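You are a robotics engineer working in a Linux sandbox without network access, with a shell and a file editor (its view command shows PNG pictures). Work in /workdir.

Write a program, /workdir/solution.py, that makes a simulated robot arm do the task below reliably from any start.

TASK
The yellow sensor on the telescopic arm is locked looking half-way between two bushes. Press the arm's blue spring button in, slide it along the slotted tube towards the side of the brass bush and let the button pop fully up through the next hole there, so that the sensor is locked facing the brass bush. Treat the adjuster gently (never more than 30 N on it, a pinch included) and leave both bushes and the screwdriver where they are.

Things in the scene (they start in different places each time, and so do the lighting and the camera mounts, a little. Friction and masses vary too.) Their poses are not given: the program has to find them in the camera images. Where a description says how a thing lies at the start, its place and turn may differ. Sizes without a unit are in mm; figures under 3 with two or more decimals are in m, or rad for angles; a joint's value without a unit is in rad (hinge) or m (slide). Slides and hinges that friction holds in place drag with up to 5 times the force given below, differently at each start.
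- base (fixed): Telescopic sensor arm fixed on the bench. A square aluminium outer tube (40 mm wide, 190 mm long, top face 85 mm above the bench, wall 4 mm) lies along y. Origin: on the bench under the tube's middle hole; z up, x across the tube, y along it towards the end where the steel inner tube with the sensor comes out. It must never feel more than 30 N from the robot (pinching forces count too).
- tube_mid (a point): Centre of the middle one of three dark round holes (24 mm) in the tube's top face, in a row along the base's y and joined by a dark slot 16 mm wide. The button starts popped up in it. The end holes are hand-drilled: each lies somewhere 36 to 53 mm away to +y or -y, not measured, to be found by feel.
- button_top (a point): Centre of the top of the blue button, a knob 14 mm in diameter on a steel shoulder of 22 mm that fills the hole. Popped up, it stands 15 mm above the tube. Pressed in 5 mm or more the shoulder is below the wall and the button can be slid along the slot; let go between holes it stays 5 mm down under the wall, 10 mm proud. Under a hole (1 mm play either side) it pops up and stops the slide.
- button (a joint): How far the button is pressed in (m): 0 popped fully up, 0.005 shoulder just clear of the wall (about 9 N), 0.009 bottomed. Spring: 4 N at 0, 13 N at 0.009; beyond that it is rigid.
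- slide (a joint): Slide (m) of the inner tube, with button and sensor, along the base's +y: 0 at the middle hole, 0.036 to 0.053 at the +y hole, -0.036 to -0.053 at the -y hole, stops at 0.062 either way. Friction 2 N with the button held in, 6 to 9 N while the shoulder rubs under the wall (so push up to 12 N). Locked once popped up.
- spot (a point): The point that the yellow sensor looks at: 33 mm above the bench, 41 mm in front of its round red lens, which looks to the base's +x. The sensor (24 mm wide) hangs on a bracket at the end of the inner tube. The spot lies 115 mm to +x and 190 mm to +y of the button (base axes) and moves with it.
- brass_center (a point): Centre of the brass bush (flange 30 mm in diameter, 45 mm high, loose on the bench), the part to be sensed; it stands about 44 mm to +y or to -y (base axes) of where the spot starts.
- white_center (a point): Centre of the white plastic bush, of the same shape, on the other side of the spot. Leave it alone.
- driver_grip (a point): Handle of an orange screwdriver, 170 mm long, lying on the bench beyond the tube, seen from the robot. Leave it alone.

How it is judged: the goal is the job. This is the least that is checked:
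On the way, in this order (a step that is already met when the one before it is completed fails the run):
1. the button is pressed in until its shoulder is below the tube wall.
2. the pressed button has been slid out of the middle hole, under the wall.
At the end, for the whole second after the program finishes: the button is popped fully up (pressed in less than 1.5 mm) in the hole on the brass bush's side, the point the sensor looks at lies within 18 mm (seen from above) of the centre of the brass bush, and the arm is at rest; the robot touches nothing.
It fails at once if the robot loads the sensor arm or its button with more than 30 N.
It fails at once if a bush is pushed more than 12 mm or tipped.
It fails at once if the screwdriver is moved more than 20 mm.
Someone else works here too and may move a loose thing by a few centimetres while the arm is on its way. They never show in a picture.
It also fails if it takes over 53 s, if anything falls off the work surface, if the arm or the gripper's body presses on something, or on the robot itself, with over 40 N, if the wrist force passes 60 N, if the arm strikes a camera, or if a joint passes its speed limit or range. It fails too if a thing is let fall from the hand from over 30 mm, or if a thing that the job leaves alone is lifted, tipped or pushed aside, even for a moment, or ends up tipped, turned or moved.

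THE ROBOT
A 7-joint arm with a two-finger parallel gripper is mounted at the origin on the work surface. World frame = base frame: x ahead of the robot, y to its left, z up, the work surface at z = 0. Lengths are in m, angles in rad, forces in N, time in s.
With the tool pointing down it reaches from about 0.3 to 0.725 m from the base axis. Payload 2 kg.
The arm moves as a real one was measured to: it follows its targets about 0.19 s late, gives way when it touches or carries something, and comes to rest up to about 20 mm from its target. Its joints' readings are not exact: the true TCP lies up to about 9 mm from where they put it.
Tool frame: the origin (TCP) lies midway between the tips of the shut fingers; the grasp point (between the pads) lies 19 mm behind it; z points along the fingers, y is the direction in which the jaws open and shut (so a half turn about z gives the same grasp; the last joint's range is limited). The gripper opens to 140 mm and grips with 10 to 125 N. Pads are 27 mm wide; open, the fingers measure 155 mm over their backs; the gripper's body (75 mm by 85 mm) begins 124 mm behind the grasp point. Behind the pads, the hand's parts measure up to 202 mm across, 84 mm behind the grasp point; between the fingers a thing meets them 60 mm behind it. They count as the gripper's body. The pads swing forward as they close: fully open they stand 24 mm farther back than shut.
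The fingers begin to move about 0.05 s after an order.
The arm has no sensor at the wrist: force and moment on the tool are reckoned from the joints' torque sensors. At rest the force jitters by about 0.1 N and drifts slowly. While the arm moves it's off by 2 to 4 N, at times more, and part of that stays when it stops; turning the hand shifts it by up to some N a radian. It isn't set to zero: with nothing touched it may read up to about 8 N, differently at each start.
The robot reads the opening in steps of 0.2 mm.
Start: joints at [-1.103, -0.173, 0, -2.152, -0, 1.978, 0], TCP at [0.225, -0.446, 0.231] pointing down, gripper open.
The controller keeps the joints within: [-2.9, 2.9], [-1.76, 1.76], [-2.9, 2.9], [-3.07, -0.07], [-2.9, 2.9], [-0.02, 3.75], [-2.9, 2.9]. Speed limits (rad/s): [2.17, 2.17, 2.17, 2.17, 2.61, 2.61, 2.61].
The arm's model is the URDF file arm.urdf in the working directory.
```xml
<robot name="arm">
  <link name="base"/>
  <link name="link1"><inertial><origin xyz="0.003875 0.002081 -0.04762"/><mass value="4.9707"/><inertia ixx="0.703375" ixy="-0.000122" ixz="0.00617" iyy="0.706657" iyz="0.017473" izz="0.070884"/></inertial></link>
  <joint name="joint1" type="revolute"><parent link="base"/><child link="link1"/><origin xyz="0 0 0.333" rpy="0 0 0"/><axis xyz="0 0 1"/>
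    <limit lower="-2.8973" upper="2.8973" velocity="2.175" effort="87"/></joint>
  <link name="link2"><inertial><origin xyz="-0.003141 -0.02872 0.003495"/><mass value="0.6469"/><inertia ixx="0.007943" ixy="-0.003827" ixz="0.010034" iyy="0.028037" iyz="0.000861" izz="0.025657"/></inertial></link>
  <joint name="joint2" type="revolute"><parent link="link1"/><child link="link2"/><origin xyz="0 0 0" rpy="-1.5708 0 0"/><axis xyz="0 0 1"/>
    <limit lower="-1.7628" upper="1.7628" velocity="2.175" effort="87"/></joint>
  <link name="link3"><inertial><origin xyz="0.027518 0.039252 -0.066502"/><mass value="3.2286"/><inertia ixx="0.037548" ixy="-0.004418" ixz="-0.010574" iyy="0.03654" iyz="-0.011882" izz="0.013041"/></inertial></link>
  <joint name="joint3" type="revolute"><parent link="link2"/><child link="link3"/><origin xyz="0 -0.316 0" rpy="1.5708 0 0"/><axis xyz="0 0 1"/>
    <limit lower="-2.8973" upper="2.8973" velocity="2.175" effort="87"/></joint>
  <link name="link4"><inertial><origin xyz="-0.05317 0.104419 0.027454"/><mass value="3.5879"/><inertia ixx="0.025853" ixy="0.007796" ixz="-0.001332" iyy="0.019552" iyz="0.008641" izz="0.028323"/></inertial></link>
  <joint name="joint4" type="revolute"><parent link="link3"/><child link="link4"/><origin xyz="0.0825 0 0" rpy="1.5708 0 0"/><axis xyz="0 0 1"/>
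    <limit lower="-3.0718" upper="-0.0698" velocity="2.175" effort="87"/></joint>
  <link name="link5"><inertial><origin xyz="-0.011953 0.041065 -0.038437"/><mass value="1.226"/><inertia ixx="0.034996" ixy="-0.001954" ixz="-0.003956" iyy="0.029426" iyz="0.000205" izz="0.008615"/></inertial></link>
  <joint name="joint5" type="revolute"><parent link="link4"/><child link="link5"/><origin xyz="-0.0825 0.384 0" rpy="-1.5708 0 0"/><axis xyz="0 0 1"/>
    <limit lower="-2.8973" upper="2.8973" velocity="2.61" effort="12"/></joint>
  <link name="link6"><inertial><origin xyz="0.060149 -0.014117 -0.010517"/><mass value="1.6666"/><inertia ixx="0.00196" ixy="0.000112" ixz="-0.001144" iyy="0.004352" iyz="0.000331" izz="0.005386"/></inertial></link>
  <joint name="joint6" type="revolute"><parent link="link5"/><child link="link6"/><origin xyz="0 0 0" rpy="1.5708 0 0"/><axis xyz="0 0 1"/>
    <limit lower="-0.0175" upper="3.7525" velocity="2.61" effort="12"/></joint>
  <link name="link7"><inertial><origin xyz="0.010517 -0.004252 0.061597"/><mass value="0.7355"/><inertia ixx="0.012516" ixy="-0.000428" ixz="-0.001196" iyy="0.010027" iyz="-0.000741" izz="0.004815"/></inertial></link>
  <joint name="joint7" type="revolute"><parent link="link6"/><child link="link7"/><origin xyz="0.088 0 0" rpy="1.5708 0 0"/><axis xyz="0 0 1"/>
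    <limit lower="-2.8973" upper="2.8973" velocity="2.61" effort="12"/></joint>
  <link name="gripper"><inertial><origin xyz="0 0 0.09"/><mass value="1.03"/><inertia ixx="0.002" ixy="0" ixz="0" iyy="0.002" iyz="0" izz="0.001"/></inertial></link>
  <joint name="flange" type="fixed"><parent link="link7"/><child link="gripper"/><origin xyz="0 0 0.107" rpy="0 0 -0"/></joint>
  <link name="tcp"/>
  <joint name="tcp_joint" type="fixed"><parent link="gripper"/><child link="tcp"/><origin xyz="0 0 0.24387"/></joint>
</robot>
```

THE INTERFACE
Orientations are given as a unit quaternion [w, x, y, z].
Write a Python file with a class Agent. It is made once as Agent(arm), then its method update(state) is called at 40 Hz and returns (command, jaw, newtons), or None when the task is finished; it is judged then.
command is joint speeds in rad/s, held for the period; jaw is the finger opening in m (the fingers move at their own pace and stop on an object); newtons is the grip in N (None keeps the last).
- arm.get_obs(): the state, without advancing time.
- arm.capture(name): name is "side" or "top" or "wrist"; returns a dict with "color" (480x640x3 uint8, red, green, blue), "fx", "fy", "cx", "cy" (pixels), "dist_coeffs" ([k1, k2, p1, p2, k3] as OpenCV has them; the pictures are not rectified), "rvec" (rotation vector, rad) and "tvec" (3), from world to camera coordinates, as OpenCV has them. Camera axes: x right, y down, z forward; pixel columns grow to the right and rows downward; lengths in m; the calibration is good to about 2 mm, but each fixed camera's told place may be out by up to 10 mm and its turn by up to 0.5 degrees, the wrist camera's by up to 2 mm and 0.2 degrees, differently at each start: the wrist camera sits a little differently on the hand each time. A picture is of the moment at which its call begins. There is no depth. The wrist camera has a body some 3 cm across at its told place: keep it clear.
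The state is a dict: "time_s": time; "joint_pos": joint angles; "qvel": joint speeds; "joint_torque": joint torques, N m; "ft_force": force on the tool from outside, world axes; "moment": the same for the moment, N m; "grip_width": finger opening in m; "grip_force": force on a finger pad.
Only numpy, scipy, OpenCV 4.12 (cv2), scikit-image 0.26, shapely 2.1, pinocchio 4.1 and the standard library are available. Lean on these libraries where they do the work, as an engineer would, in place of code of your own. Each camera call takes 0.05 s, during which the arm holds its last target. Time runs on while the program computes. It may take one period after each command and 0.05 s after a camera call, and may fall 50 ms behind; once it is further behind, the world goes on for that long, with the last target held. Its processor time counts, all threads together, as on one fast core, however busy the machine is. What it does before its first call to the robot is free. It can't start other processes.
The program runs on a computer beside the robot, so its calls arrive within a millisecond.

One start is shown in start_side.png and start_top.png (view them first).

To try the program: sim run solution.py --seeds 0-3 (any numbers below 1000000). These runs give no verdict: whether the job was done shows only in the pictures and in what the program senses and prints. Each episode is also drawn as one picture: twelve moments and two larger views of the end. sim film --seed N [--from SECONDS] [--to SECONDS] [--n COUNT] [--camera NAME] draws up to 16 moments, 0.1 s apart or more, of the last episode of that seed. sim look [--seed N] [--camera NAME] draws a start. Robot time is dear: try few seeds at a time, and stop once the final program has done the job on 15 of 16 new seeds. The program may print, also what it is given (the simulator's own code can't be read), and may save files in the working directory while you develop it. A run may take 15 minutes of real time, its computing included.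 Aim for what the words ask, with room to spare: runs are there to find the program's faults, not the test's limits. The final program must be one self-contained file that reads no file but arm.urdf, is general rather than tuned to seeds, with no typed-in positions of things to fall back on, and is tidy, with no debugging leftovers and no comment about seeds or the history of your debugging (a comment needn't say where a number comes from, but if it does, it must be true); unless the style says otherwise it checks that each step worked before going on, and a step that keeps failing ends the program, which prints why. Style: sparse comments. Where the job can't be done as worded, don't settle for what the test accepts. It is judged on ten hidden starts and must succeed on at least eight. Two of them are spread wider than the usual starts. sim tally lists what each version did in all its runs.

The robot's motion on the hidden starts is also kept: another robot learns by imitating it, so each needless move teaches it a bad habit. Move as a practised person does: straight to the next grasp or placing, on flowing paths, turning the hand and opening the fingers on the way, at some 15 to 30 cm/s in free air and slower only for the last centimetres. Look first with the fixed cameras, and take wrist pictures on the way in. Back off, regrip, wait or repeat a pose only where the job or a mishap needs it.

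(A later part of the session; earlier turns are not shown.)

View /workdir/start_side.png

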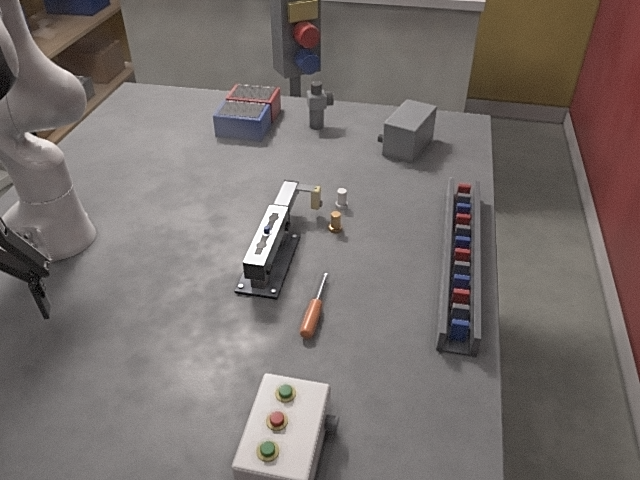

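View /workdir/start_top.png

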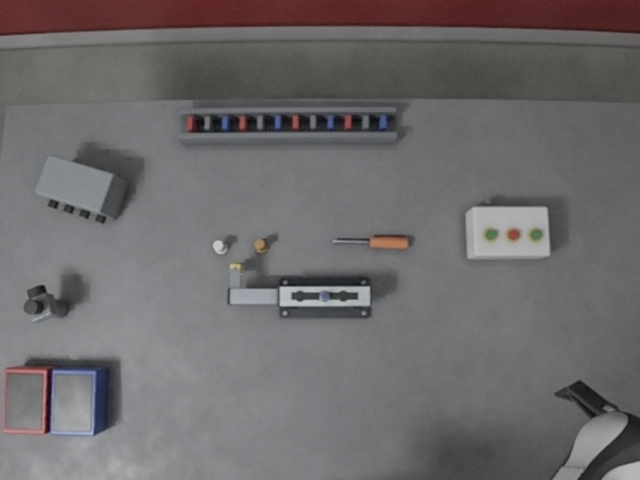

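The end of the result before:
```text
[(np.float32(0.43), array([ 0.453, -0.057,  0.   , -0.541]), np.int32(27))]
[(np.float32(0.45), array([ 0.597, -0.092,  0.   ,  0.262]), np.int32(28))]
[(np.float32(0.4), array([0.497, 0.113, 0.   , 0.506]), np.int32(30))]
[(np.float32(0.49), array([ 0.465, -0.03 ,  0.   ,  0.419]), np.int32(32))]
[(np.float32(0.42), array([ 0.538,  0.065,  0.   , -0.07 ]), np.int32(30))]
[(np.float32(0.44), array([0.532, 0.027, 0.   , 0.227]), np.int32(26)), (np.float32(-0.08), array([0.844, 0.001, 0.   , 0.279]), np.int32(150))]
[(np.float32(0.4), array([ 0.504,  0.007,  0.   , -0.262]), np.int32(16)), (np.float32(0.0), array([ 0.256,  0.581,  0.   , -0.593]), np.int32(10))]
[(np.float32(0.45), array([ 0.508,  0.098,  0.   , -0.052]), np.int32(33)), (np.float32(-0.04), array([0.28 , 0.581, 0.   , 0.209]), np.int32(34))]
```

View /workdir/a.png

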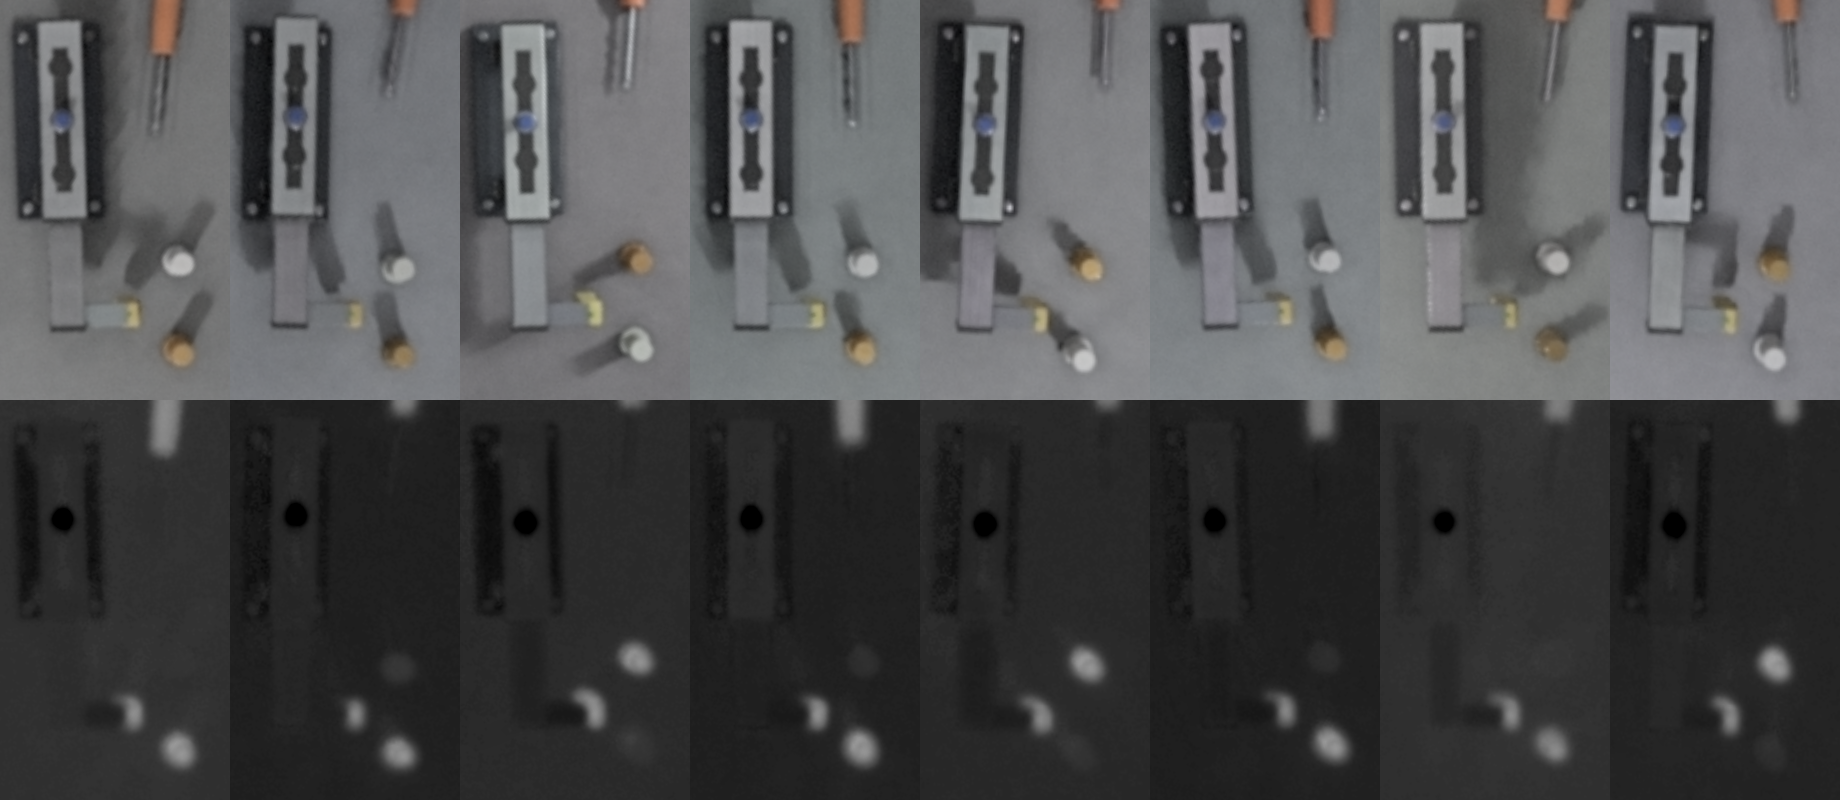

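```bash
cd /workdir; cat > exp1.py <<'E'
import sys; sys.path.insert(0,'/workdir')
import numpy as np, pickle, pinocchio as pin
E
sed -n '1,/^if __name__/p' vis.py | sed '$d' >> exp1.py; cat >> exp1.py <<'E'
DT=.025
class Agent:
    def __init__(s, arm):
        s.arm=arm; s.m=pin.buildModelFromUrdf('arm.urdf'); s.d=s.m.createData(); s.f=s.m.getFrameId('tcp')
        s.g=s.run(); s.log=[]; s.shots=[]; s.tag=''
    def fk(s,q):
        pin.framesForwardKinematics(s.m,s.d,q); return s.d.oMf[s.f].copy()
    def go(s,p,R):
        q=s.qt.copy()
        for i in range(3):
            T=s.fk(q); J=pin.computeFrameJacobian(s.m,s.d,q,s.f,pin.LOCAL_WORLD_ALIGNED)
            q+=np.linalg.pinv(J)@np.r_[p-T.translation,pin.log3(R@T.rotation.T)]
        v=np.clip((q-s.qt)/DT,-1.5,1.5); s.qt=s.qt+v*DT; s.p=p.copy()
        return v,0.,20
    def snap(s,n='wrist'):
        s.shots.append((s.tag,n,s.arm.get_obs(),s.arm.capture(n)))
    def update(s,st):
        s.st=st
        c=next(s.g,None)
        s.log.append(dict(st,qt=s.qt.copy(),tag=s.tag))
        if c is None: pickle.dump((s.log,s.shots,s.pose),open('/workdir/data/e_%d.pkl'%(s.pose[0]*1000),'wb'))
        return c
    def run(s):
        s.qt=s.st['joint_pos'].copy()
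        o,_=find_arm(View(s.arm.capture('top'))); s.pose=pose=o[0][1]; print(pose)
        T=s.fk(s.qt); a=pose[3]
        R=np.array([[np.cos(a),np.sin(a),0],[np.sin(a),-np.cos(a),0],[0,0,-1]])
        g=place(pose,[0,0,.16]); w=pin.log3(R@T.rotation.T)
        s.tag='fly'
        for i in range(1,121):
            u=i/120;u=u**3*(10-15*u+6*u*u)
            yield s.go(T.translation+u*(g-T.translation),pin.exp3(w*u)@T.rotation)
            if i in(80,100,119): s.snap()
        s.tag='hold'
        for i in range(40): yield s.go(s.p,R)
        s.snap();s.snap('top');s.snap('side')
        # blue blob
        v=View(s.arm.capture('wrist')); r,gg,b=cv2.split(v.rgb.astype(np.float32))
        m=((b-(r+gg)/2)/(b+20)>0.25).astype(np.uint8); n,_,stt,cen=cv2.connectedComponentsWithStats(m)
        ks=[k for k in range(1,n) if stt[k,4]>100]
        B=min((v.on_plane(cen[k],.096) for k in ks),key=lambda p:np.linalg.norm(p[:2]-pose[:2])); print(B)
        s.tag='down'; F0=s.st['ft_force'].copy()
        for i in range(400):
            P=s.fk(s.st['joint_pos']).translation
            e=B-P;e[2]=0
            yield s.go(s.p+e*2*DT+[0,0,-.015*DT],R)
            if i%40==0: s.snap()
            if (s.st['ft_force']-F0)[2]>13: break
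        s.tag='pressed'
        for i in range(30): yield s.go(s.p,R)
        s.snap();s.snap('side')
        s.tag='slide'; y=np.array([-np.sin(a),np.cos(a),0])
        for i in range(100):
            yield s.go(s.p+y*.015*DT,R)
            if i%20==19: s.snap()
            if np.linalg.norm(s.st['ft_force']-F0)>24: break
        s.tag='stop'
        for i in range(20): yield s.go(s.p,R)
        s.snap()
        s.tag='up'
        for i in range(80): yield s.go(s.p+[0,0,.04*DT],R)
        for i in range(20): yield s.go(s.p,R)
        s.snap()
E
sim run exp1.py --seeds 0-1; ls data; python3 -c "import matplotlib; print(1)"
```

```text
seed 0: ran (18.6 s)
  peaks (forces smoothed over 0.04 s; joint_speed as a share of its limit): {'wrist_N': 18.08, 'joint_speed': 0.2}
  printed:
    [ 0.46461943 -0.02957733  0.          0.41887902]
    [ 0.46465262 -0.03801578  0.096     ]
seed 1: ran (18.42 s)
  peaks (forces smoothed over 0.04 s; joint_speed as a share of its limit): {'wrist_N': 15.86, 'joint_speed': 0.25}
  printed:
    [0.49747193 0.11302762 0.         0.50614548]
    [0.51032417 0.09656515 0.096     ]
seed 0 drawn, picture: /workdir/pics/film_10_0.png
seed 1 drawn, picture: /workdir/pics/film_10_1.png
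2 run
e_464.pkl
e_497.pkl
s000.pkl
s001.pkl
s002.pkl
s003.pkl
s004.pkl
s005.pkl
s006.pkl
s007.pkl
Traceback (most recent call last):
  File "<string>", line 1, in <module>
    import matplotlib; print(1)
    ^^^^^^^^^^^^^^^^^
ModuleNotFoundError: No module named 'matplotlib'
```

```bash
cd /workdir; cat > an.py <<'E'
import pickle,sys,cv2,numpy as np,pinocchio as pin
np.set_printoptions(precision=1,suppress=True,linewidth=200,floatmode='fixed',sign=' ')
m=pin.buildModelFromUrdf('arm.urdf');dd=m.createData();f=m.getFrameId('tcp')
def fk(q):
    pin.framesForwardKinematics(m,dd,q);return dd.oMf[f].copy()
log,shots,pose=pickle.load(open(sys.argv[1],'rb'))
c,s=np.cos(pose[3]),np.sin(pose[3]);Rb=np.array([[c,s,0],[-s,c,0],[0,0,1]])
for l in log[::int(sys.argv[2])]:
    A=fk(l['joint_pos']);B=fk(l['qt'])
    print(f"{l['time_s']:.2f} {l['tag']:8s}",Rb@(A.translation-pose[:3])*1e3,Rb@(B.translation-A.translation)*1e3,'F',Rb@l['ft_force'],'dq',(l['qt']-l['joint_pos'])*1e3,round(l['grip_width']*1e3,1))
ims=[]
for tag,n,st,sh in shots:
    im=sh['color'][...,::-1].copy();cv2.putText(im,f"{tag} {st['time_s']:.1f}",(5,20),0,.7,(0,255,0),2);ims.append(im)
ims=ims[:20]
while len(ims)%4: ims.append(ims[0]*0)
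cv2.imwrite('a.png',cv2.resize(np.vstack([np.hstack(ims[i:i+4]) for i in range(0,len(ims),4)]),None,fx=.75,fy=.75,interpolation=cv2.INTER_AREA))
E
python3 an.py data/e_497.pkl 8;python3 an.py data/e_464.pkl 8
```

View /workdir/a.png

```text
0.00 fly      [-508.9 -354.4  226.5] [ 0.0  0.0 -0.0] F [-1.3 -1.8 -0.5] dq [ 0.0 -0.0  0.0 -0.0  0.0  0.0 -0.0] 140.0
0.25 fly      [-509.0 -354.4  226.5] [ 1.9  1.3 -0.2] F [-1.6 -1.6 -1.1] dq [ 2.0 -4.1  1.7 -5.0  0.3  1.0 -2.5] 105.2
0.45 fly      [-508.4 -354.0  226.0] [11.0  7.6 -1.0] F [-1.0 -0.7  0.2] dq [ 12.0 -24.5   9.3 -29.0   2.2   5.7 -15.3] 55.1
0.65 fly      [-500.1 -350.2  222.4] [24.0 18.7 -0.2] F [-0.5 -1.1 -0.4] dq [ 27.2 -65.7  19.9 -71.1   7.6  14.8 -38.1] 5.1
0.85 fly      [-479.2 -337.7  218.3] [37.2 29.9 -0.6] F [-1.4 -2.5 -0.1] dq [  45.2 -104.7   31.5 -110.6   20.1   26.2  -58.7] 0.0
1.05 fly      [-445.3 -314.8  215.1] [49.5 39.2 -3.4] F [-1.0 -2.4 -1.1] dq [  67.2 -124.6   43.8 -131.7   39.1   36.5  -75.0] 0.0
1.25 fly      [-396.7 -282.9  210.5] [56.7 46.1 -6.0] F [-0.4 -2.2  0.6] dq [  91.2 -120.8   56.2 -126.4   52.2   39.5  -81.9] 0.0
1.45 fly      [-338.7 -242.7  203.8] [60.4 48.9 -7.4] F [ 0.9 -0.9 -0.6] dq [109.2 -89.3  67.5 -94.9  60.1  41.5 -81.2] 0.0
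1.65 fly      [-276.5 -197.3  196.0] [61.7 47.7 -8.0] F [ 1.0 -1.2 -1.1] dq [110.8 -33.8  75.5 -45.1  57.1  45.4 -76.6] 0.0
1.85 fly      [-215.3 -151.0  188.3] [61.1 43.5 -8.1] F [ 2.2 -0.1 -0.7] dq [ 93.2  30.0  77.9   9.7  39.9  47.5 -70.0] 0.0
2.05 fly      [-161.8 -107.0  181.0] [61.2 36.9 -7.9] F [ 2.6 -0.4 -1.4] dq [ 64.8  96.4  72.8  68.3  11.9  38.9 -58.9] 0.0
2.30 fly      [-109.7  -65.5  172.6] [52.5 25.6 -5.1] F [ 1.0  1.3 -0.4] dq [ 33.3 120.3  55.3  96.3 -18.1  23.0 -43.0] 0.0
2.50 fly      [-70.6 -38.0 168.0] [44.2 19.7 -4.6] F [ 1.3  1.9 -1.5] dq [ 26.6 120.7  44.8  98.6 -49.8  13.5 -20.2] 0.0
2.75 fly      [-33.3 -11.5 162.5] [25.1  5.8 -1.5] F [ 3.6  1.8 -1.1] dq [ 10.8  76.2  18.0  65.2 -40.9   4.5 -15.6] 0.0
2.95 fly      [-18.7  -3.6 159.9] [ 17.7   3.0   0.2] F [ 1.0  2.2  0.3] dq [  8.0  49.8  10.6  45.1 -29.9   3.8 -11.0] 0.0
3.20 hold     [ -9.0   1.4 158.4] [ 9.0 -1.4  1.6] F [ 2.0  1.7  0.1] dq [  3.3  21.1   2.0  22.0 -16.4   3.8  -9.7] 0.0
3.40 hold     [ -7.4   1.5 158.1] [ 7.4 -1.5  1.9] F [ 0.9  2.5  0.1] dq [  3.0  15.1   1.4  17.1 -14.3   3.8  -8.3] 0.0
3.60 hold     [ -7.1   1.5 158.2] [ 7.1 -1.5  1.8] F [ 2.4  2.8 -0.7] dq [  3.0  14.7   1.4  16.5 -14.1   3.8  -7.8] 0.0
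3.80 hold     [ -7.1   1.5 158.3] [ 7.1 -1.5  1.7] F [ 2.4  2.9 -1.1] dq [  3.0  14.7   1.4  16.5 -14.1   3.8  -7.7] 0.0
4.00 hold     [ -7.1   1.5 158.3] [ 7.1 -1.5  1.7] F [ 2.3  3.1 -1.0] dq [  3.0  14.7   1.4  16.5 -14.1   3.8  -7.7] 0.0
4.20 down     [ -7.1   1.5 158.3] [ 7.6 -2.6  1.4] F [ 2.2  3.0 -1.1] dq [  2.0  18.2   1.0  18.6 -16.5   4.5  -7.6] 0.0
4.65 down     [ -6.8   0.5 158.1] [ 11.4 -10.3  -1.5] F [ 0.9  2.3 -0.3] dq [ -5.5  43.2  -2.3  34.0 -31.3   9.8  -6.7] 0.0
4.85 down     [ -3.4  -3.5 156.3] [ 11.4 -14.0  -2.7] F [ 1.7  1.1  1.0] dq [-10.1  50.0  -5.3  38.0 -32.3   9.9  -6.1] 0.0
5.05 down     [ -0.1 -11.0 152.9] [  9.9 -11.7  -2.3] F [ 1.8  3.0 -0.1] dq [ -7.9  41.2  -4.1  31.5 -27.0   9.8  -5.9] 0.0
5.25 down     [  2.4 -16.9 149.3] [ 8.2 -8.2 -1.6] F [ 2.2  3.2 -0.3] dq [ -4.6  29.2  -1.7  21.9 -21.5  10.9  -4.8] 0.0
5.45 down     [  3.8 -19.1 146.1] [ 6.7 -6.9 -1.4] F [ 0.6  1.4  0.5] dq [ -3.6  21.6  -1.0  14.9 -18.4  12.4  -3.6] 0.0
5.70 down     [  4.6 -19.7 143.2] [ 5.5 -6.8 -1.6] F [ 0.9  2.5  0.1] dq [ -3.9  17.2  -1.1  10.1 -16.8  14.1  -2.8] 0.0
5.90 down     [  5.2 -20.1 141.5] [ 4.2 -6.6 -2.9] F [ 1.2  3.0 -0.2] dq [ -4.1  15.0  -1.2   4.4 -16.3  17.8  -2.4] 0.0
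6.10 down     [  5.8 -20.6 139.4] [ 2.8 -6.3 -3.8] F [ 1.9  2.6 -0.6] dq [ -4.0  11.0  -1.1  -2.1 -15.3  21.3  -2.2] 0.0
6.30 down     [  6.3 -20.8 137.3] [ 1.1 -5.9 -4.7] F [ 0.9  3.7 -0.8] dq [ -4.0   6.1  -1.0  -9.5 -14.2  25.1  -2.3] 0.0
6.50 down     [  6.3 -20.9 134.7] [-0.1 -5.8 -5.1] F [ 2.6  1.1 -0.3] dq [ -4.1   2.5  -1.0 -14.4 -13.6  27.3  -2.6] 0.0
6.75 down     [  5.1 -20.7 131.2] [ 0.2 -5.9 -4.6] F [ 1.8  2.0 -0.2] dq [ -4.1   2.7  -0.9 -13.1 -14.3  26.6  -2.0] 0.0
6.95 down     [  4.3 -20.7 128.8] [ 0.4 -5.9 -5.2] F [ 3.1  2.4  0.5] dq [ -4.0   4.9  -0.8 -12.3 -15.5  27.3  -0.5] 0.0
7.15 down     [  3.6 -20.7 125.9] [ 0.9 -5.8 -5.2] F [ 1.6  1.9 -0.1] dq [ -3.8   6.6  -0.6 -10.8 -16.7  27.1   1.8] 0.0
7.35 down     [  3.2 -20.8 122.9] [ 1.2 -5.7 -5.2] F [ 1.3  1.6  0.2] dq [ -3.6   7.7  -0.4  -9.7 -17.8  26.9   4.6] 0.0
7.55 down     [  3.1 -20.9 119.9] [ 1.4 -5.5 -5.3] F [ 1.3  2.5 -0.2] dq [ -3.2   8.4  -0.2  -9.2 -18.7  26.8   7.8] 0.0
7.80 down     [  3.0 -21.0 116.5] [ 1.5 -5.3 -4.9] F [ 2.6  1.7  0.8] dq [ -2.8   7.9  -0.1  -8.7 -19.1  26.1  11.1] 0.0
8.00 down     [  3.1 -21.2 114.0] [ 1.5 -4.9 -5.4] F [ 2.7  0.8  0.6] dq [ -2.3   8.9   0.1  -9.1 -20.2  26.9  14.6] 0.0
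8.20 down     [  3.1 -21.2 111.1] [ 1.6 -4.6 -5.4] F [ 2.5  2.4  0.2] dq [ -1.7   9.1   0.2  -9.0 -20.9  27.0  18.3] 0.0
8.40 down     [  3.0 -21.3 108.0] [ 1.8 -4.3 -5.4] F [ 1.8  2.5 -0.2] dq [ -1.0   9.2   0.3  -8.8 -21.7  27.0  21.9] 0.0
8.60 down     [  3.0 -21.4 105.1] [ 1.9 -3.9 -5.4] F [ 1.8  2.8  0.1] dq [ -0.3   9.4   0.4  -8.8 -22.1  27.1  23.5] 0.0
8.85 down     [  3.0 -21.6 102.5] [ 2.0 -3.3 -5.9] F [ 1.1  3.8  4.0] dq [  0.5  10.1   0.5  -9.4 -22.7  28.2  24.4] -0.0
9.05 down     [  3.0 -21.7 102.5] [ 2.1 -2.8 -8.9] F [ 1.3  4.1  3.6] dq [  1.4  15.9   0.5 -12.1 -27.0  35.6  27.0] -0.0
9.25 down     [  3.0 -21.8 101.5] [  2.2  -2.3 -10.9] F [ 1.3  4.3  4.9] dq [  2.4  20.5   0.5 -13.2 -30.8  39.6  29.2] -0.0
9.45 down     [  3.0 -21.8 100.1] [  2.3  -1.9 -12.5] F [ 0.5  3.8  6.0] dq [  2.7  23.8   0.4 -14.3 -32.5  43.1  30.2] -0.0
9.65 down     [  3.1 -21.7  98.9] [  2.3  -1.4 -14.3] F [ 0.8  4.4  8.2] dq [  2.7  27.7   0.2 -15.4 -33.5  46.8  30.5] -0.0
9.90 down     [  3.1 -21.7  97.6] [  2.4  -1.0 -16.0] F [-1.3  5.6  8.3] dq [  2.5  31.6  -0.1 -16.2 -34.1  50.2  30.4] -0.0
10.10 down     [  3.2 -21.7  96.4] [  2.4  -0.6 -17.8] F [-0.6  4.3  9.6] dq [  2.6  35.7  -0.5 -17.1 -35.4  53.8  31.1] -0.0
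10.30 down     [  3.2 -21.7  95.1] [  2.3  -0.2 -19.5] F [-0.2  4.3 10.2] dq [  2.6  39.5  -1.0 -18.0 -36.4  57.2  31.4] -0.0
10.50 pressed  [  3.3 -21.7  93.8] [  2.3  -0.0 -19.7] F [  0.6   5.4  13.1] dq [  2.1  40.5  -1.3 -17.6 -34.7  57.1  29.4] -0.0
10.70 pressed  [  3.3 -21.7  93.4] [  2.3  -0.0 -19.3] F [-0.5  5.3 12.9] dq [  1.5  39.8  -1.3 -17.1 -32.8  55.8  27.3] -0.0
10.90 pressed  [  3.3 -21.7  93.4] [  2.3  -0.0 -19.3] F [-0.3  5.0 13.2] dq [  1.5  39.8  -1.3 -17.1 -32.7  55.8  27.2] -0.0
11.10 pressed  [  3.3 -21.6  93.4] [  2.3  -0.0 -19.3] F [-0.2  5.1 13.2] dq [  1.5  39.8  -1.3 -17.1 -32.7  55.8  27.2] -0.0
11.40 slide    [  3.3 -21.6  93.4] [  2.3   2.2 -19.3] F [-0.4  4.8 13.4] dq [  3.4  37.7   0.7 -19.6 -31.2  56.5  30.1] -0.0
11.60 slide    [  3.4 -21.5  93.4] [  2.2   5.1 -19.3] F [-0.8  3.7 13.4] dq [  5.2  34.9   3.3 -22.8 -27.3  57.4  31.8] 0.0
11.85 slide    [  3.4 -21.3  93.4] [  2.1   7.9 -19.3] F [-2.5  1.7 13.8] dq [  6.9  32.1   5.1 -26.0 -21.6  58.2  31.4] 0.0
12.05 slide    [  3.5 -21.2  93.4] [  2.1  10.8 -19.3] F [-2.8  0.6 14.2] dq [  9.2  29.3   7.2 -29.1 -17.2  59.1  32.6] 0.0
12.25 slide    [  3.5 -21.1  93.4] [  2.1  13.7 -19.3] F [-2.7 -0.1 14.4] dq [ 11.3  26.8   9.0 -32.0 -12.4  59.9  33.3] 0.0
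12.50 slide    [  3.5 -20.9  93.5] [  2.1  16.5 -19.3] F [-3.0 -0.6 15.2] dq [ 13.2  25.5  10.8 -33.2  -7.3  58.9  33.2] 0.0
12.70 slide    [  3.5 -20.7  93.5] [  2.1  19.3 -19.3] F [-2.9 -0.6 15.4] dq [ 15.3  24.8  12.8 -33.7  -3.3  57.1  34.3] 0.0
12.95 slide    [  3.5 -20.5  93.5] [  2.0  22.1 -19.4] F [-2.6 -2.2 14.0] dq [ 17.0  25.2  14.4 -32.7   1.6  53.7  33.9] 0.0
13.15 slide    [  3.5 -20.4  93.5] [  2.0  25.0 -19.4] F [-2.9 -3.8 13.8] dq [ 19.1  24.8  16.4 -32.9   5.4  51.5  35.3] 0.0
13.35 slide    [  3.5 -20.2  93.5] [  2.0  27.8 -19.4] F [-2.0 -4.4 13.9] dq [ 21.2  24.4  18.3 -32.9   9.4  49.4  36.2] 0.0
13.60 slide    [  3.6 -17.7  93.5] [  1.9  28.3 -19.4] F [-2.0 -4.7 12.4] dq [ 21.5  24.8  18.4 -32.4  11.3  48.5  35.6] 0.0
13.80 slide    [  3.7 -15.3  93.5] [  1.8  28.9 -19.4] F [-1.1 -4.9 11.1] dq [ 21.8  24.6  18.7 -32.7  13.2  48.6  35.4] 0.0
14.05 stop     [  3.9 -12.0  93.5] [  1.7  27.8 -19.4] F [-2.0 -4.4 13.2] dq [ 20.4  25.7  17.3 -31.5  14.5  48.4  32.2] 0.0
14.25 stop     [  3.9 -10.2  93.5] [  1.6  26.0 -19.4] F [-1.3 -4.1 12.9] dq [ 18.4  27.5  15.6 -29.6  14.5  47.7  29.0] 0.0
14.45 stop     [  3.9 -10.1  93.5] [  1.6  26.0 -19.4] F [-2.2 -3.7 12.6] dq [ 18.3  27.7  15.5 -29.4  14.5  47.4  28.8] 0.0
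14.70 up       [  4.0 -10.1  93.6] [  1.6  26.0 -13.5] F [-1.6 -3.7 12.0] dq [ 17.2  14.5  16.8 -24.9  26.7  32.6  20.0] 0.0
14.90 up       [  4.2 -10.3  95.1] [ 1.4 26.1 -7.0] F [-3.3 -1.4 10.0] dq [ 16.0   2.2  16.5 -17.0  42.0  12.6   9.0] -0.0
15.10 up       [  4.2 -10.0  98.1] [ 1.4 25.9 -2.0] F [-0.5 -1.5  2.4] dq [15.2 -5.1 14.6 -8.3 54.6 -4.9 -1.3] -0.0
15.30 up       [  7.4   2.3  98.0] [-1.9 13.6  6.2] F [ 1.4  1.6 -0.2] dq [  7.7 -21.1   6.3  -0.4  42.9 -25.3 -11.0] 0.0
15.50 up       [  8.9   9.8  98.2] [-3.3  6.0 13.9] F [ 2.4  0.8 -1.2] dq [  2.4 -35.5   1.8   7.7  38.5 -43.7 -20.0] 0.0
15.70 up       [   7.9   10.8  102.7] [-2.3  5.0 17.4] F [ 0.7  2.3 -0.7] dq [  2.1 -39.0   0.6  13.9  38.7 -51.0 -28.4] 0.0
15.90 up       [   7.9   10.7  111.3] [-2.4  5.1 16.8] F [ 1.5  3.1 -2.6] dq [  2.1 -36.1  -0.9  15.2  37.8 -50.9 -32.4] 0.0
16.10 up       [   8.0   10.9  119.8] [-2.4  4.9 16.3] F [ 1.7  1.1 -0.0] dq [  2.2 -33.5  -2.6  16.3  36.4 -50.5 -32.8] 0.0
16.30 up       [   8.0   11.4  127.7] [-2.5  4.4 16.4] F [ 2.1  2.6 -1.0] dq [  2.4 -32.2  -4.6  17.4  35.3 -50.7 -32.9] 0.0
16.50 up       [   8.2   12.0  135.6] [-2.6  3.9 16.5] F [ 1.9  2.4 -1.1] dq [  2.5 -31.3  -6.8  18.3  34.3 -50.8 -33.1] 0.0
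16.70 up       [   8.4   12.5  143.4] [-2.8  3.3 10.7] F [ 0.8  1.8 -0.2] dq [  2.6 -21.7  -7.4  10.9  28.2 -35.8 -29.4] 0.0
16.90 up       [   8.5   12.5  147.0] [-2.9  3.4  7.1] F [ 2.1  2.4 -1.0] dq [  2.6 -14.8  -7.4   7.8  25.6 -28.5 -27.5] 0.0
0.00 fly      [-388.1 -280.5  226.5] [ 0.0  0.0 -0.0] F [ 1.7  0.4 -1.7] dq [ 0.0 -0.0  0.0 -0.0  0.0  0.0 -0.0] 140.0
0.25 fly      [-388.1 -280.5  226.5] [ 1.5  1.1 -0.2] F [ 1.0  0.2 -2.2] dq [ 1.7 -2.8  1.3 -3.7  0.2  0.9 -2.9] 105.2
0.45 fly      [-387.8 -280.2  226.2] [ 8.5  6.1 -1.2] F [ 0.3 -0.4 -2.1] dq [ 10.1 -16.9   7.4 -21.3   1.6   5.2 -17.3] 55.1
0.65 fly      [-381.4 -277.1  223.3] [18.4 14.7 -1.1] F [ 1.1  0.8 -0.9] dq [ 22.7 -46.5  15.5 -53.3   5.3  14.3 -42.4] 5.1
0.85 fly      [-365.3 -267.1  218.7] [28.3 23.5 -0.9] F [ 1.5 -0.4 -2.0] dq [ 36.7 -78.2  23.9 -86.7  13.2  27.2 -65.6] 0.0
1.05 fly      [-340.1 -249.1  215.0] [38.3 31.0 -3.2] F [ 0.4  0.4 -3.3] dq [  52.7  -94.5   32.3 -106.9   27.3   38.8  -86.3] 0.0
1.25 fly      [-304.1 -224.3  209.9] [44.8 36.9 -5.5] F [-0.7 -0.1 -1.1] dq [  69.0  -94.5   39.9 -108.4   38.4   42.9 -100.5] 0.0
1.45 fly      [-260.0 -193.0  203.1] [47.8 39.6 -6.7] F [-1.4  1.1 -3.1] dq [  82.2  -78.9   46.2  -92.7   44.0   44.2 -106.5] 0.0
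1.65 fly      [-212.2 -157.7  195.2] [48.3 39.2 -7.2] F [-0.0  2.2 -4.3] dq [  87.2  -49.7   50.1  -64.6   44.9   44.8 -106.1] 0.0
1.85 fly      [-164.3 -121.2  187.1] [46.6 36.1 -6.9] F [-1.5  0.6 -2.3] dq [  81.3  -14.8   50.7  -31.8   39.7   44.1 -100.8] 0.0
2.05 fly      [-120.3  -86.2  180.4] [43.6 30.8 -7.3] F [-2.5  0.3 -2.4] dq [ 67.0  21.4  46.9   0.3  29.8  41.5 -91.0] 0.0
2.30 fly      [-80.9 -52.9 174.5] [37.2 21.4 -7.0] F [-3.8  1.9 -2.4] dq [ 42.8  51.0  35.4  28.4  19.2  32.4 -74.4] 0.0
2.50 fly      [-55.7 -32.2 167.2] [35.6 17.7 -3.7] F [-3.8  0.6 -3.3] dq [ 32.6  61.1  30.2  47.1  12.1  20.0 -57.3] 0.0
2.75 fly      [-27.4 -10.8 161.7] [21.1  6.3 -0.6] F [-4.4  0.5 -1.9] dq [ 12.0  42.4  12.0  37.2   6.2  10.1 -40.7] 0.0
2.95 fly      [-16.1  -3.8 159.7] [ 15.4   3.3   0.4] F [-4.2  0.3 -1.2] dq [  7.7  30.1   7.2  28.0   3.3   8.1 -27.4] 0.0
3.20 hold     [ -9.2   0.5 158.4] [ 9.2 -0.5  1.6] F [-5.0 -0.3 -2.5] dq [  2.6  15.8   1.0  17.1   2.9   6.5 -17.3] 0.0
3.40 hold     [ -8.3   0.7 158.3] [ 8.3 -0.7  1.7] F [-5.5  0.0 -1.7] dq [  2.3  12.9   0.7  14.7   2.9   6.5 -14.6] 0.0
3.60 hold     [ -8.2   0.6 158.4] [ 8.2 -0.6  1.6] F [-5.9  0.8 -2.0] dq [  2.3  12.8   0.7  14.4   2.9   6.5 -14.0] 0.0
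3.80 hold     [ -8.1   0.6 158.4] [ 8.1 -0.6  1.6] F [-5.8  0.6 -2.1] dq [  2.3  12.8   0.7  14.4   2.9   6.5 -13.9] 0.0
4.00 hold     [ -8.1   0.6 158.4] [ 8.1 -0.6  1.6] F [-5.9  0.7 -2.1] dq [  2.3  12.8   0.7  14.4   2.9   6.5 -13.9] 0.0
4.20 down     [ -8.1   0.6 158.4] [ 8.4 -1.0  1.3] F [-5.8  0.8 -1.9] dq [  1.8  14.6   0.7  15.1   2.1   7.5 -13.7] 0.0
4.65 down     [ -7.7   0.5 158.1] [ 9.8 -4.2 -1.5] F [-6.2  0.5 -2.4] dq [ -1.7  28.0   1.0  20.3  -4.5  14.4 -12.7] 0.0
4.85 down     [ -5.4  -0.2 155.9] [ 8.8 -6.7 -2.3] F [-5.1 -0.4 -2.6] dq [ -5.0  31.6   0.8  21.8 -10.3  14.9 -12.6] 0.0
5.05 down     [ -2.7  -0.6 152.5] [ 6.2 -9.1 -1.9] F [-4.4 -0.2 -1.9] dq [ -8.0  27.5  -0.4  19.2 -14.8  13.9 -14.2] 0.0
5.25 down     [ -1.1  -1.6 149.2] [  3.9 -10.8  -1.6] F [-5.5 -0.4 -2.2] dq [-10.2  22.9  -2.3  15.5 -16.0  13.6 -17.2] 0.0
5.45 down     [ -1.1  -4.0 146.4] [  3.0 -10.4  -1.8] F [-4.9 -0.4 -1.8] dq [ -8.5  19.7  -3.9  11.7 -15.0  14.6 -18.2] 0.0
5.70 down     [ -1.3  -6.4 143.6] [ 2.3 -8.8 -2.0] F [-4.9 -0.5 -3.1] dq [ -5.7  15.0  -4.0   6.6 -13.6  16.0 -16.8] 0.0
5.90 down     [ -0.9  -7.3 141.8] [ 1.0 -8.1 -3.1] F [-4.6 -0.2 -2.2] dq [ -5.3  12.2  -3.9   0.5 -12.9  19.6 -16.9] 0.0
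6.10 down     [ -0.5  -8.0 139.7] [-0.5 -7.5 -4.1] F [-4.1  1.7 -3.4] dq [ -4.9   8.0  -3.9  -6.4 -12.0  23.1 -17.3] 0.0
6.30 down     [ -0.2  -8.4 137.4] [-2.0 -6.9 -4.8] F [-4.1  0.8 -2.5] dq [ -4.5   3.5  -3.9 -13.0 -11.2  26.1 -17.7] 0.0
6.50 down     [ -1.0  -8.3 134.4] [-2.3 -6.7 -4.8] F [-5.0  0.1 -1.5] dq [ -4.4   2.0  -3.6 -14.7 -11.2  26.9 -17.4] 0.0
6.75 down     [ -2.3  -8.0 131.1] [-1.6 -6.8 -4.4] F [-4.3  1.2 -2.2] dq [ -4.5   3.4  -3.2 -12.3 -11.9  26.1 -16.4] 0.0
6.95 down     [ -2.9  -8.1 128.6] [-1.3 -6.7 -5.0] F [-5.2  0.6 -1.4] dq [ -4.8   5.6  -2.4 -11.6 -12.6  27.0 -15.3] 0.0
7.15 down     [ -3.4  -8.1 125.7] [-0.9 -6.5 -5.1] F [-5.1  0.5 -1.3] dq [ -4.9   6.8  -1.4 -10.6 -13.1  27.0 -13.7] 0.0
7.35 down     [ -3.7  -8.3 122.7] [-0.6 -6.2 -5.1] F [-4.6 -0.6 -2.5] dq [ -5.1   7.3  -0.3 -10.0 -13.6  27.0 -11.7] 0.0
7.55 down     [ -3.8  -8.4 119.7] [-0.3 -5.7 -5.1] F [-3.3  0.8 -2.1] dq [ -5.2   7.6   1.0  -9.7 -14.0  27.1  -9.5] 0.0
7.80 down     [ -3.9  -8.6 116.4] [ 0.0 -5.3 -4.8] F [-3.5  0.7 -2.6] dq [ -5.2   6.9   2.3  -9.4 -14.2  26.5  -7.0] 0.0
8.00 down     [ -3.9  -8.8 113.9] [ 0.2 -4.7 -5.3] F [-4.7  0.2 -1.5] dq [ -5.1   7.8   3.7  -9.9 -14.8  27.6  -4.4] 0.0
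8.20 down     [ -4.0  -8.9 111.0] [ 0.6 -4.1 -5.3] F [-4.6 -0.1 -1.6] dq [ -5.1   8.0   5.1  -9.8 -15.2  27.8  -1.5] 0.0
8.40 down     [ -4.1  -9.0 107.9] [ 0.9 -3.5 -5.3] F [-5.5  0.8 -1.7] dq [ -4.9   8.0   6.6  -9.7 -15.6  27.9   1.5] 0.0
8.60 down     [ -4.2  -9.1 105.0] [ 1.3 -2.8 -5.4] F [-4.5 -0.6 -2.7] dq [ -4.7   8.1   8.2  -9.7 -16.1  28.1   4.8] 0.0
8.85 down     [ -4.2  -9.3 102.4] [ 1.6 -2.1 -5.8] F [-5.4  0.9  1.6] dq [ -4.5   8.7   9.7 -10.3 -16.6  29.3   8.2] -0.0
9.05 down     [ -4.1  -9.3 102.4] [ 1.9 -1.5 -8.7] F [-6.7  0.3  1.5] dq [ -4.2  14.5  10.5 -13.3 -17.6  37.5  11.6] -0.0
9.25 down     [ -4.1  -9.2 101.5] [  2.1  -0.9 -10.9] F [-6.5  0.5  3.4] dq [ -4.0  20.1  10.8 -13.6 -18.6  41.4  15.2] -0.0
9.45 down     [ -4.1  -9.2 100.2] [  2.3  -0.3 -12.6] F [-6.7  0.9  3.5] dq [ -3.8  24.7  11.2 -13.7 -19.4  44.3  18.7] -0.0
9.65 down     [-4.0 -9.2 98.9] [  2.5   0.3 -14.3] F [-7.7 -0.1  5.2] dq [ -3.6  29.0  11.6 -14.4 -20.3  48.0  22.3] -0.0
9.90 down     [-4.0 -9.2 97.6] [  2.7   0.9 -16.0] F [-7.5  0.1  7.5] dq [ -3.4  33.2  12.0 -15.0 -21.1  51.6  26.0] -0.0
10.10 down     [-3.9 -9.2 96.4] [  2.9   1.4 -17.8] F [-7.2  1.5  8.9] dq [ -3.2  37.6  12.3 -15.8 -22.0  55.5  28.1] -0.0
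10.30 down     [-3.9 -9.1 95.1] [  3.0   2.0 -19.5] F [-7.2  0.4  9.1] dq [ -3.0  41.7  12.3 -16.5 -22.3  59.2  28.6] -0.0
10.50 down     [-3.8 -9.1 93.9] [  3.1   2.5 -21.2] F [-7.7  2.3  9.9] dq [ -2.9  46.0  12.2 -17.3 -22.8  63.0  29.0] -0.0
10.70 pressed  [-3.7 -9.2 93.3] [  3.1   2.8 -21.8] F [-8.3  2.0 13.6] dq [ -2.8  47.4  11.6 -17.4 -21.2  63.7  27.0] 0.0
10.90 pressed  [-3.7 -9.2 93.3] [  3.1   2.8 -21.8] F [-8.8  2.4 14.7] dq [ -2.8  47.4  11.2 -17.4 -20.2  63.6  25.7] 0.0
11.10 pressed  [-3.7 -9.2 93.3] [  3.1   2.8 -21.8] F [-8.9  2.2 14.3] dq [ -2.8  47.4  11.2 -17.4 -20.2  63.6  25.6] 0.0
11.30 pressed  [-3.7 -9.2 93.3] [  3.1   2.8 -21.8] F [-8.9  2.3 14.2] dq [ -2.8  47.4  11.2 -17.4 -20.2  63.6  25.6] 0.0
11.60 slide    [-3.7 -9.2 93.3] [  3.1   5.4 -21.8] F [-9.2  2.1 14.4] dq [ -0.1  43.5  13.5 -21.4 -17.3  64.2  28.3] 0.0
11.80 slide    [-3.7 -9.1 93.3] [  3.1   8.3 -21.8] F [-9.1  0.8 14.9] dq [  2.9  39.2  15.4 -26.0 -12.6  64.8  29.5] 0.0
12.05 slide    [-3.6 -8.9 93.3] [  3.0  11.2 -21.8] F [-9.8 -0.8 14.6] dq [  6.0  34.9  16.7 -30.5  -6.9  65.3  29.3] 0.0
12.25 slide    [-3.6 -8.8 93.3] [  3.0  14.0 -21.8] F [-9.9 -1.1 14.5] dq [  9.1  31.2  18.6 -34.1  -2.4  65.2  30.5] 0.0
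12.45 slide    [-3.6 -8.6 93.3] [  3.0  16.8 -21.8] F [-10.4  -1.6  14.1] dq [ 12.3  29.6  19.6 -35.2   1.7  62.2  31.3] 0.0
12.70 slide    [-3.6 -6.8 93.3] [  2.9  18.0 -21.8] F [-9.7 -1.9 13.9] dq [ 15.5  29.7  17.6 -35.0   5.0  60.4  30.5] 0.0
12.90 slide    [-3.5 -5.1 93.3] [  2.9  19.3 -21.8] F [-10.1  -2.7  14.2] dq [ 18.6  28.7  16.1 -36.0   8.3  59.8  30.1] 0.0
13.15 slide    [-3.5 -2.2 93.3] [  2.9  19.4 -21.8] F [-9.5 -2.4 13.9] dq [ 18.9  29.3  14.8 -35.5  11.6  59.5  27.8] 0.0
13.35 slide    [-3.5 -0.1 93.3] [  2.9  20.3 -21.8] F [-11.6  -2.3  14.5] dq [ 19.4  28.5  15.3 -36.3  14.9  59.3  27.1] 0.0
13.55 slide    [-3.5  2.2 93.3] [  2.9  21.1 -21.8] F [-10.3  -1.3  13.8] dq [ 19.6  28.0  15.6 -36.9  18.2  59.2  26.0] 0.0
13.80 slide    [-3.5  5.2 93.3] [  2.9  21.1 -21.8] F [-9.0 -2.6 14.1] dq [ 18.9  28.5  15.2 -36.4  21.6  58.9  23.6] 0.0
14.00 slide    [-3.4  7.2 93.3] [  2.8  22.0 -21.8] F [-9.6 -1.3 14.5] dq [ 19.5  27.7  15.8 -37.2  24.9  58.8  22.9] 0.0
14.25 stop     [-3.4 10.3 93.3] [  2.8  20.8 -21.8] F [-9.9 -1.8 14.5] dq [ 17.4  29.8  14.1 -35.3  27.0  58.5  18.9] 0.0
14.45 stop     [-3.4 11.7 93.3] [  2.8  19.4 -21.8] F [-10.2  -3.0  14.0] dq [ 15.3  32.3  12.5 -32.8  27.0  57.8  16.2] 0.0
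14.65 stop     [-3.4 11.7 93.3] [  2.8  19.4 -21.8] F [-10.1  -3.0  14.0] dq [ 15.2  32.5  12.5 -32.5  27.0  57.5  16.1] 0.0
14.90 up       [-3.4 11.7 93.4] [  2.8  19.4 -14.9] F [-9.9 -3.2 12.3] dq [ 17.0  16.8  10.1 -26.6  35.6  37.0   9.5] 0.0
15.10 up       [-3.3 11.9 93.8] [ 2.7 19.2 -7.3] F [-10.7  -2.4  10.2] dq [ 18.6   0.9   7.1 -18.9  43.0  13.6   2.7] -0.0
15.30 up       [-3.3 12.1 96.6] [ 2.7 19.0 -2.1] F [-9.4 -3.5  6.8] dq [20.2 -6.8  4.0 -9.7 45.4 -6.0 -3.4] -0.0
15.50 up       [-1.3 17.0 97.8] [  0.7  14.1   4.7] F [-5.9 -1.7 -0.5] dq [ 15.2 -18.7   0.6  -1.1  38.6 -26.0  -8.9] -0.0
15.70 up       [  0.3  22.1  97.9] [-1.0  9.0 12.6] F [-3.3  0.7 -1.6] dq [ 10.0 -33.2  -2.8   7.7  32.8 -46.5 -13.9] 0.0
15.90 up       [ -0.2  25.1 101.5] [-0.4  6.0 17.0] F [-4.7  1.0 -3.0] dq [  8.0 -38.3  -6.3  14.4  29.9 -54.4 -18.4] 0.0
16.10 up       [   0.1   25.3  109.8] [-0.7  5.8 16.7] F [-4.8  0.4 -2.8] dq [  9.3 -35.8  -9.8  15.4  29.1 -54.2 -22.5] 0.0
16.30 up       [   0.3   25.5  118.3] [-0.9  5.6 16.2] F [-5.2 -0.3 -3.2] dq [ 10.4 -32.9 -13.3  16.4  28.5 -53.5 -26.1] 0.0
16.50 up       [   0.4   26.0  126.2] [-1.0  5.1 16.3] F [-3.5  0.3 -3.4] dq [ 11.5 -31.3 -16.9  17.5  27.9 -53.6 -29.0] 0.0
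16.70 up       [   0.4   26.0  134.0] [-1.0  5.1 16.5] F [-5.2  1.3 -2.9] dq [ 12.4 -30.0 -18.9  18.5  27.1 -53.5 -29.4] 0.0
16.90 up       [   0.3   25.5  141.8] [-0.9  5.6  9.7] F [-3.9 -1.4 -2.4] dq [ 12.5 -19.2 -16.5   9.6  24.3 -35.0 -26.3] 0.0
17.10 up       [   0.3   25.3  144.5] [-0.9  5.8  7.0] F [-4.2  0.3 -1.5] dq [ 12.5 -13.7 -16.0   7.2  23.2 -28.8 -25.3] 0.0
```

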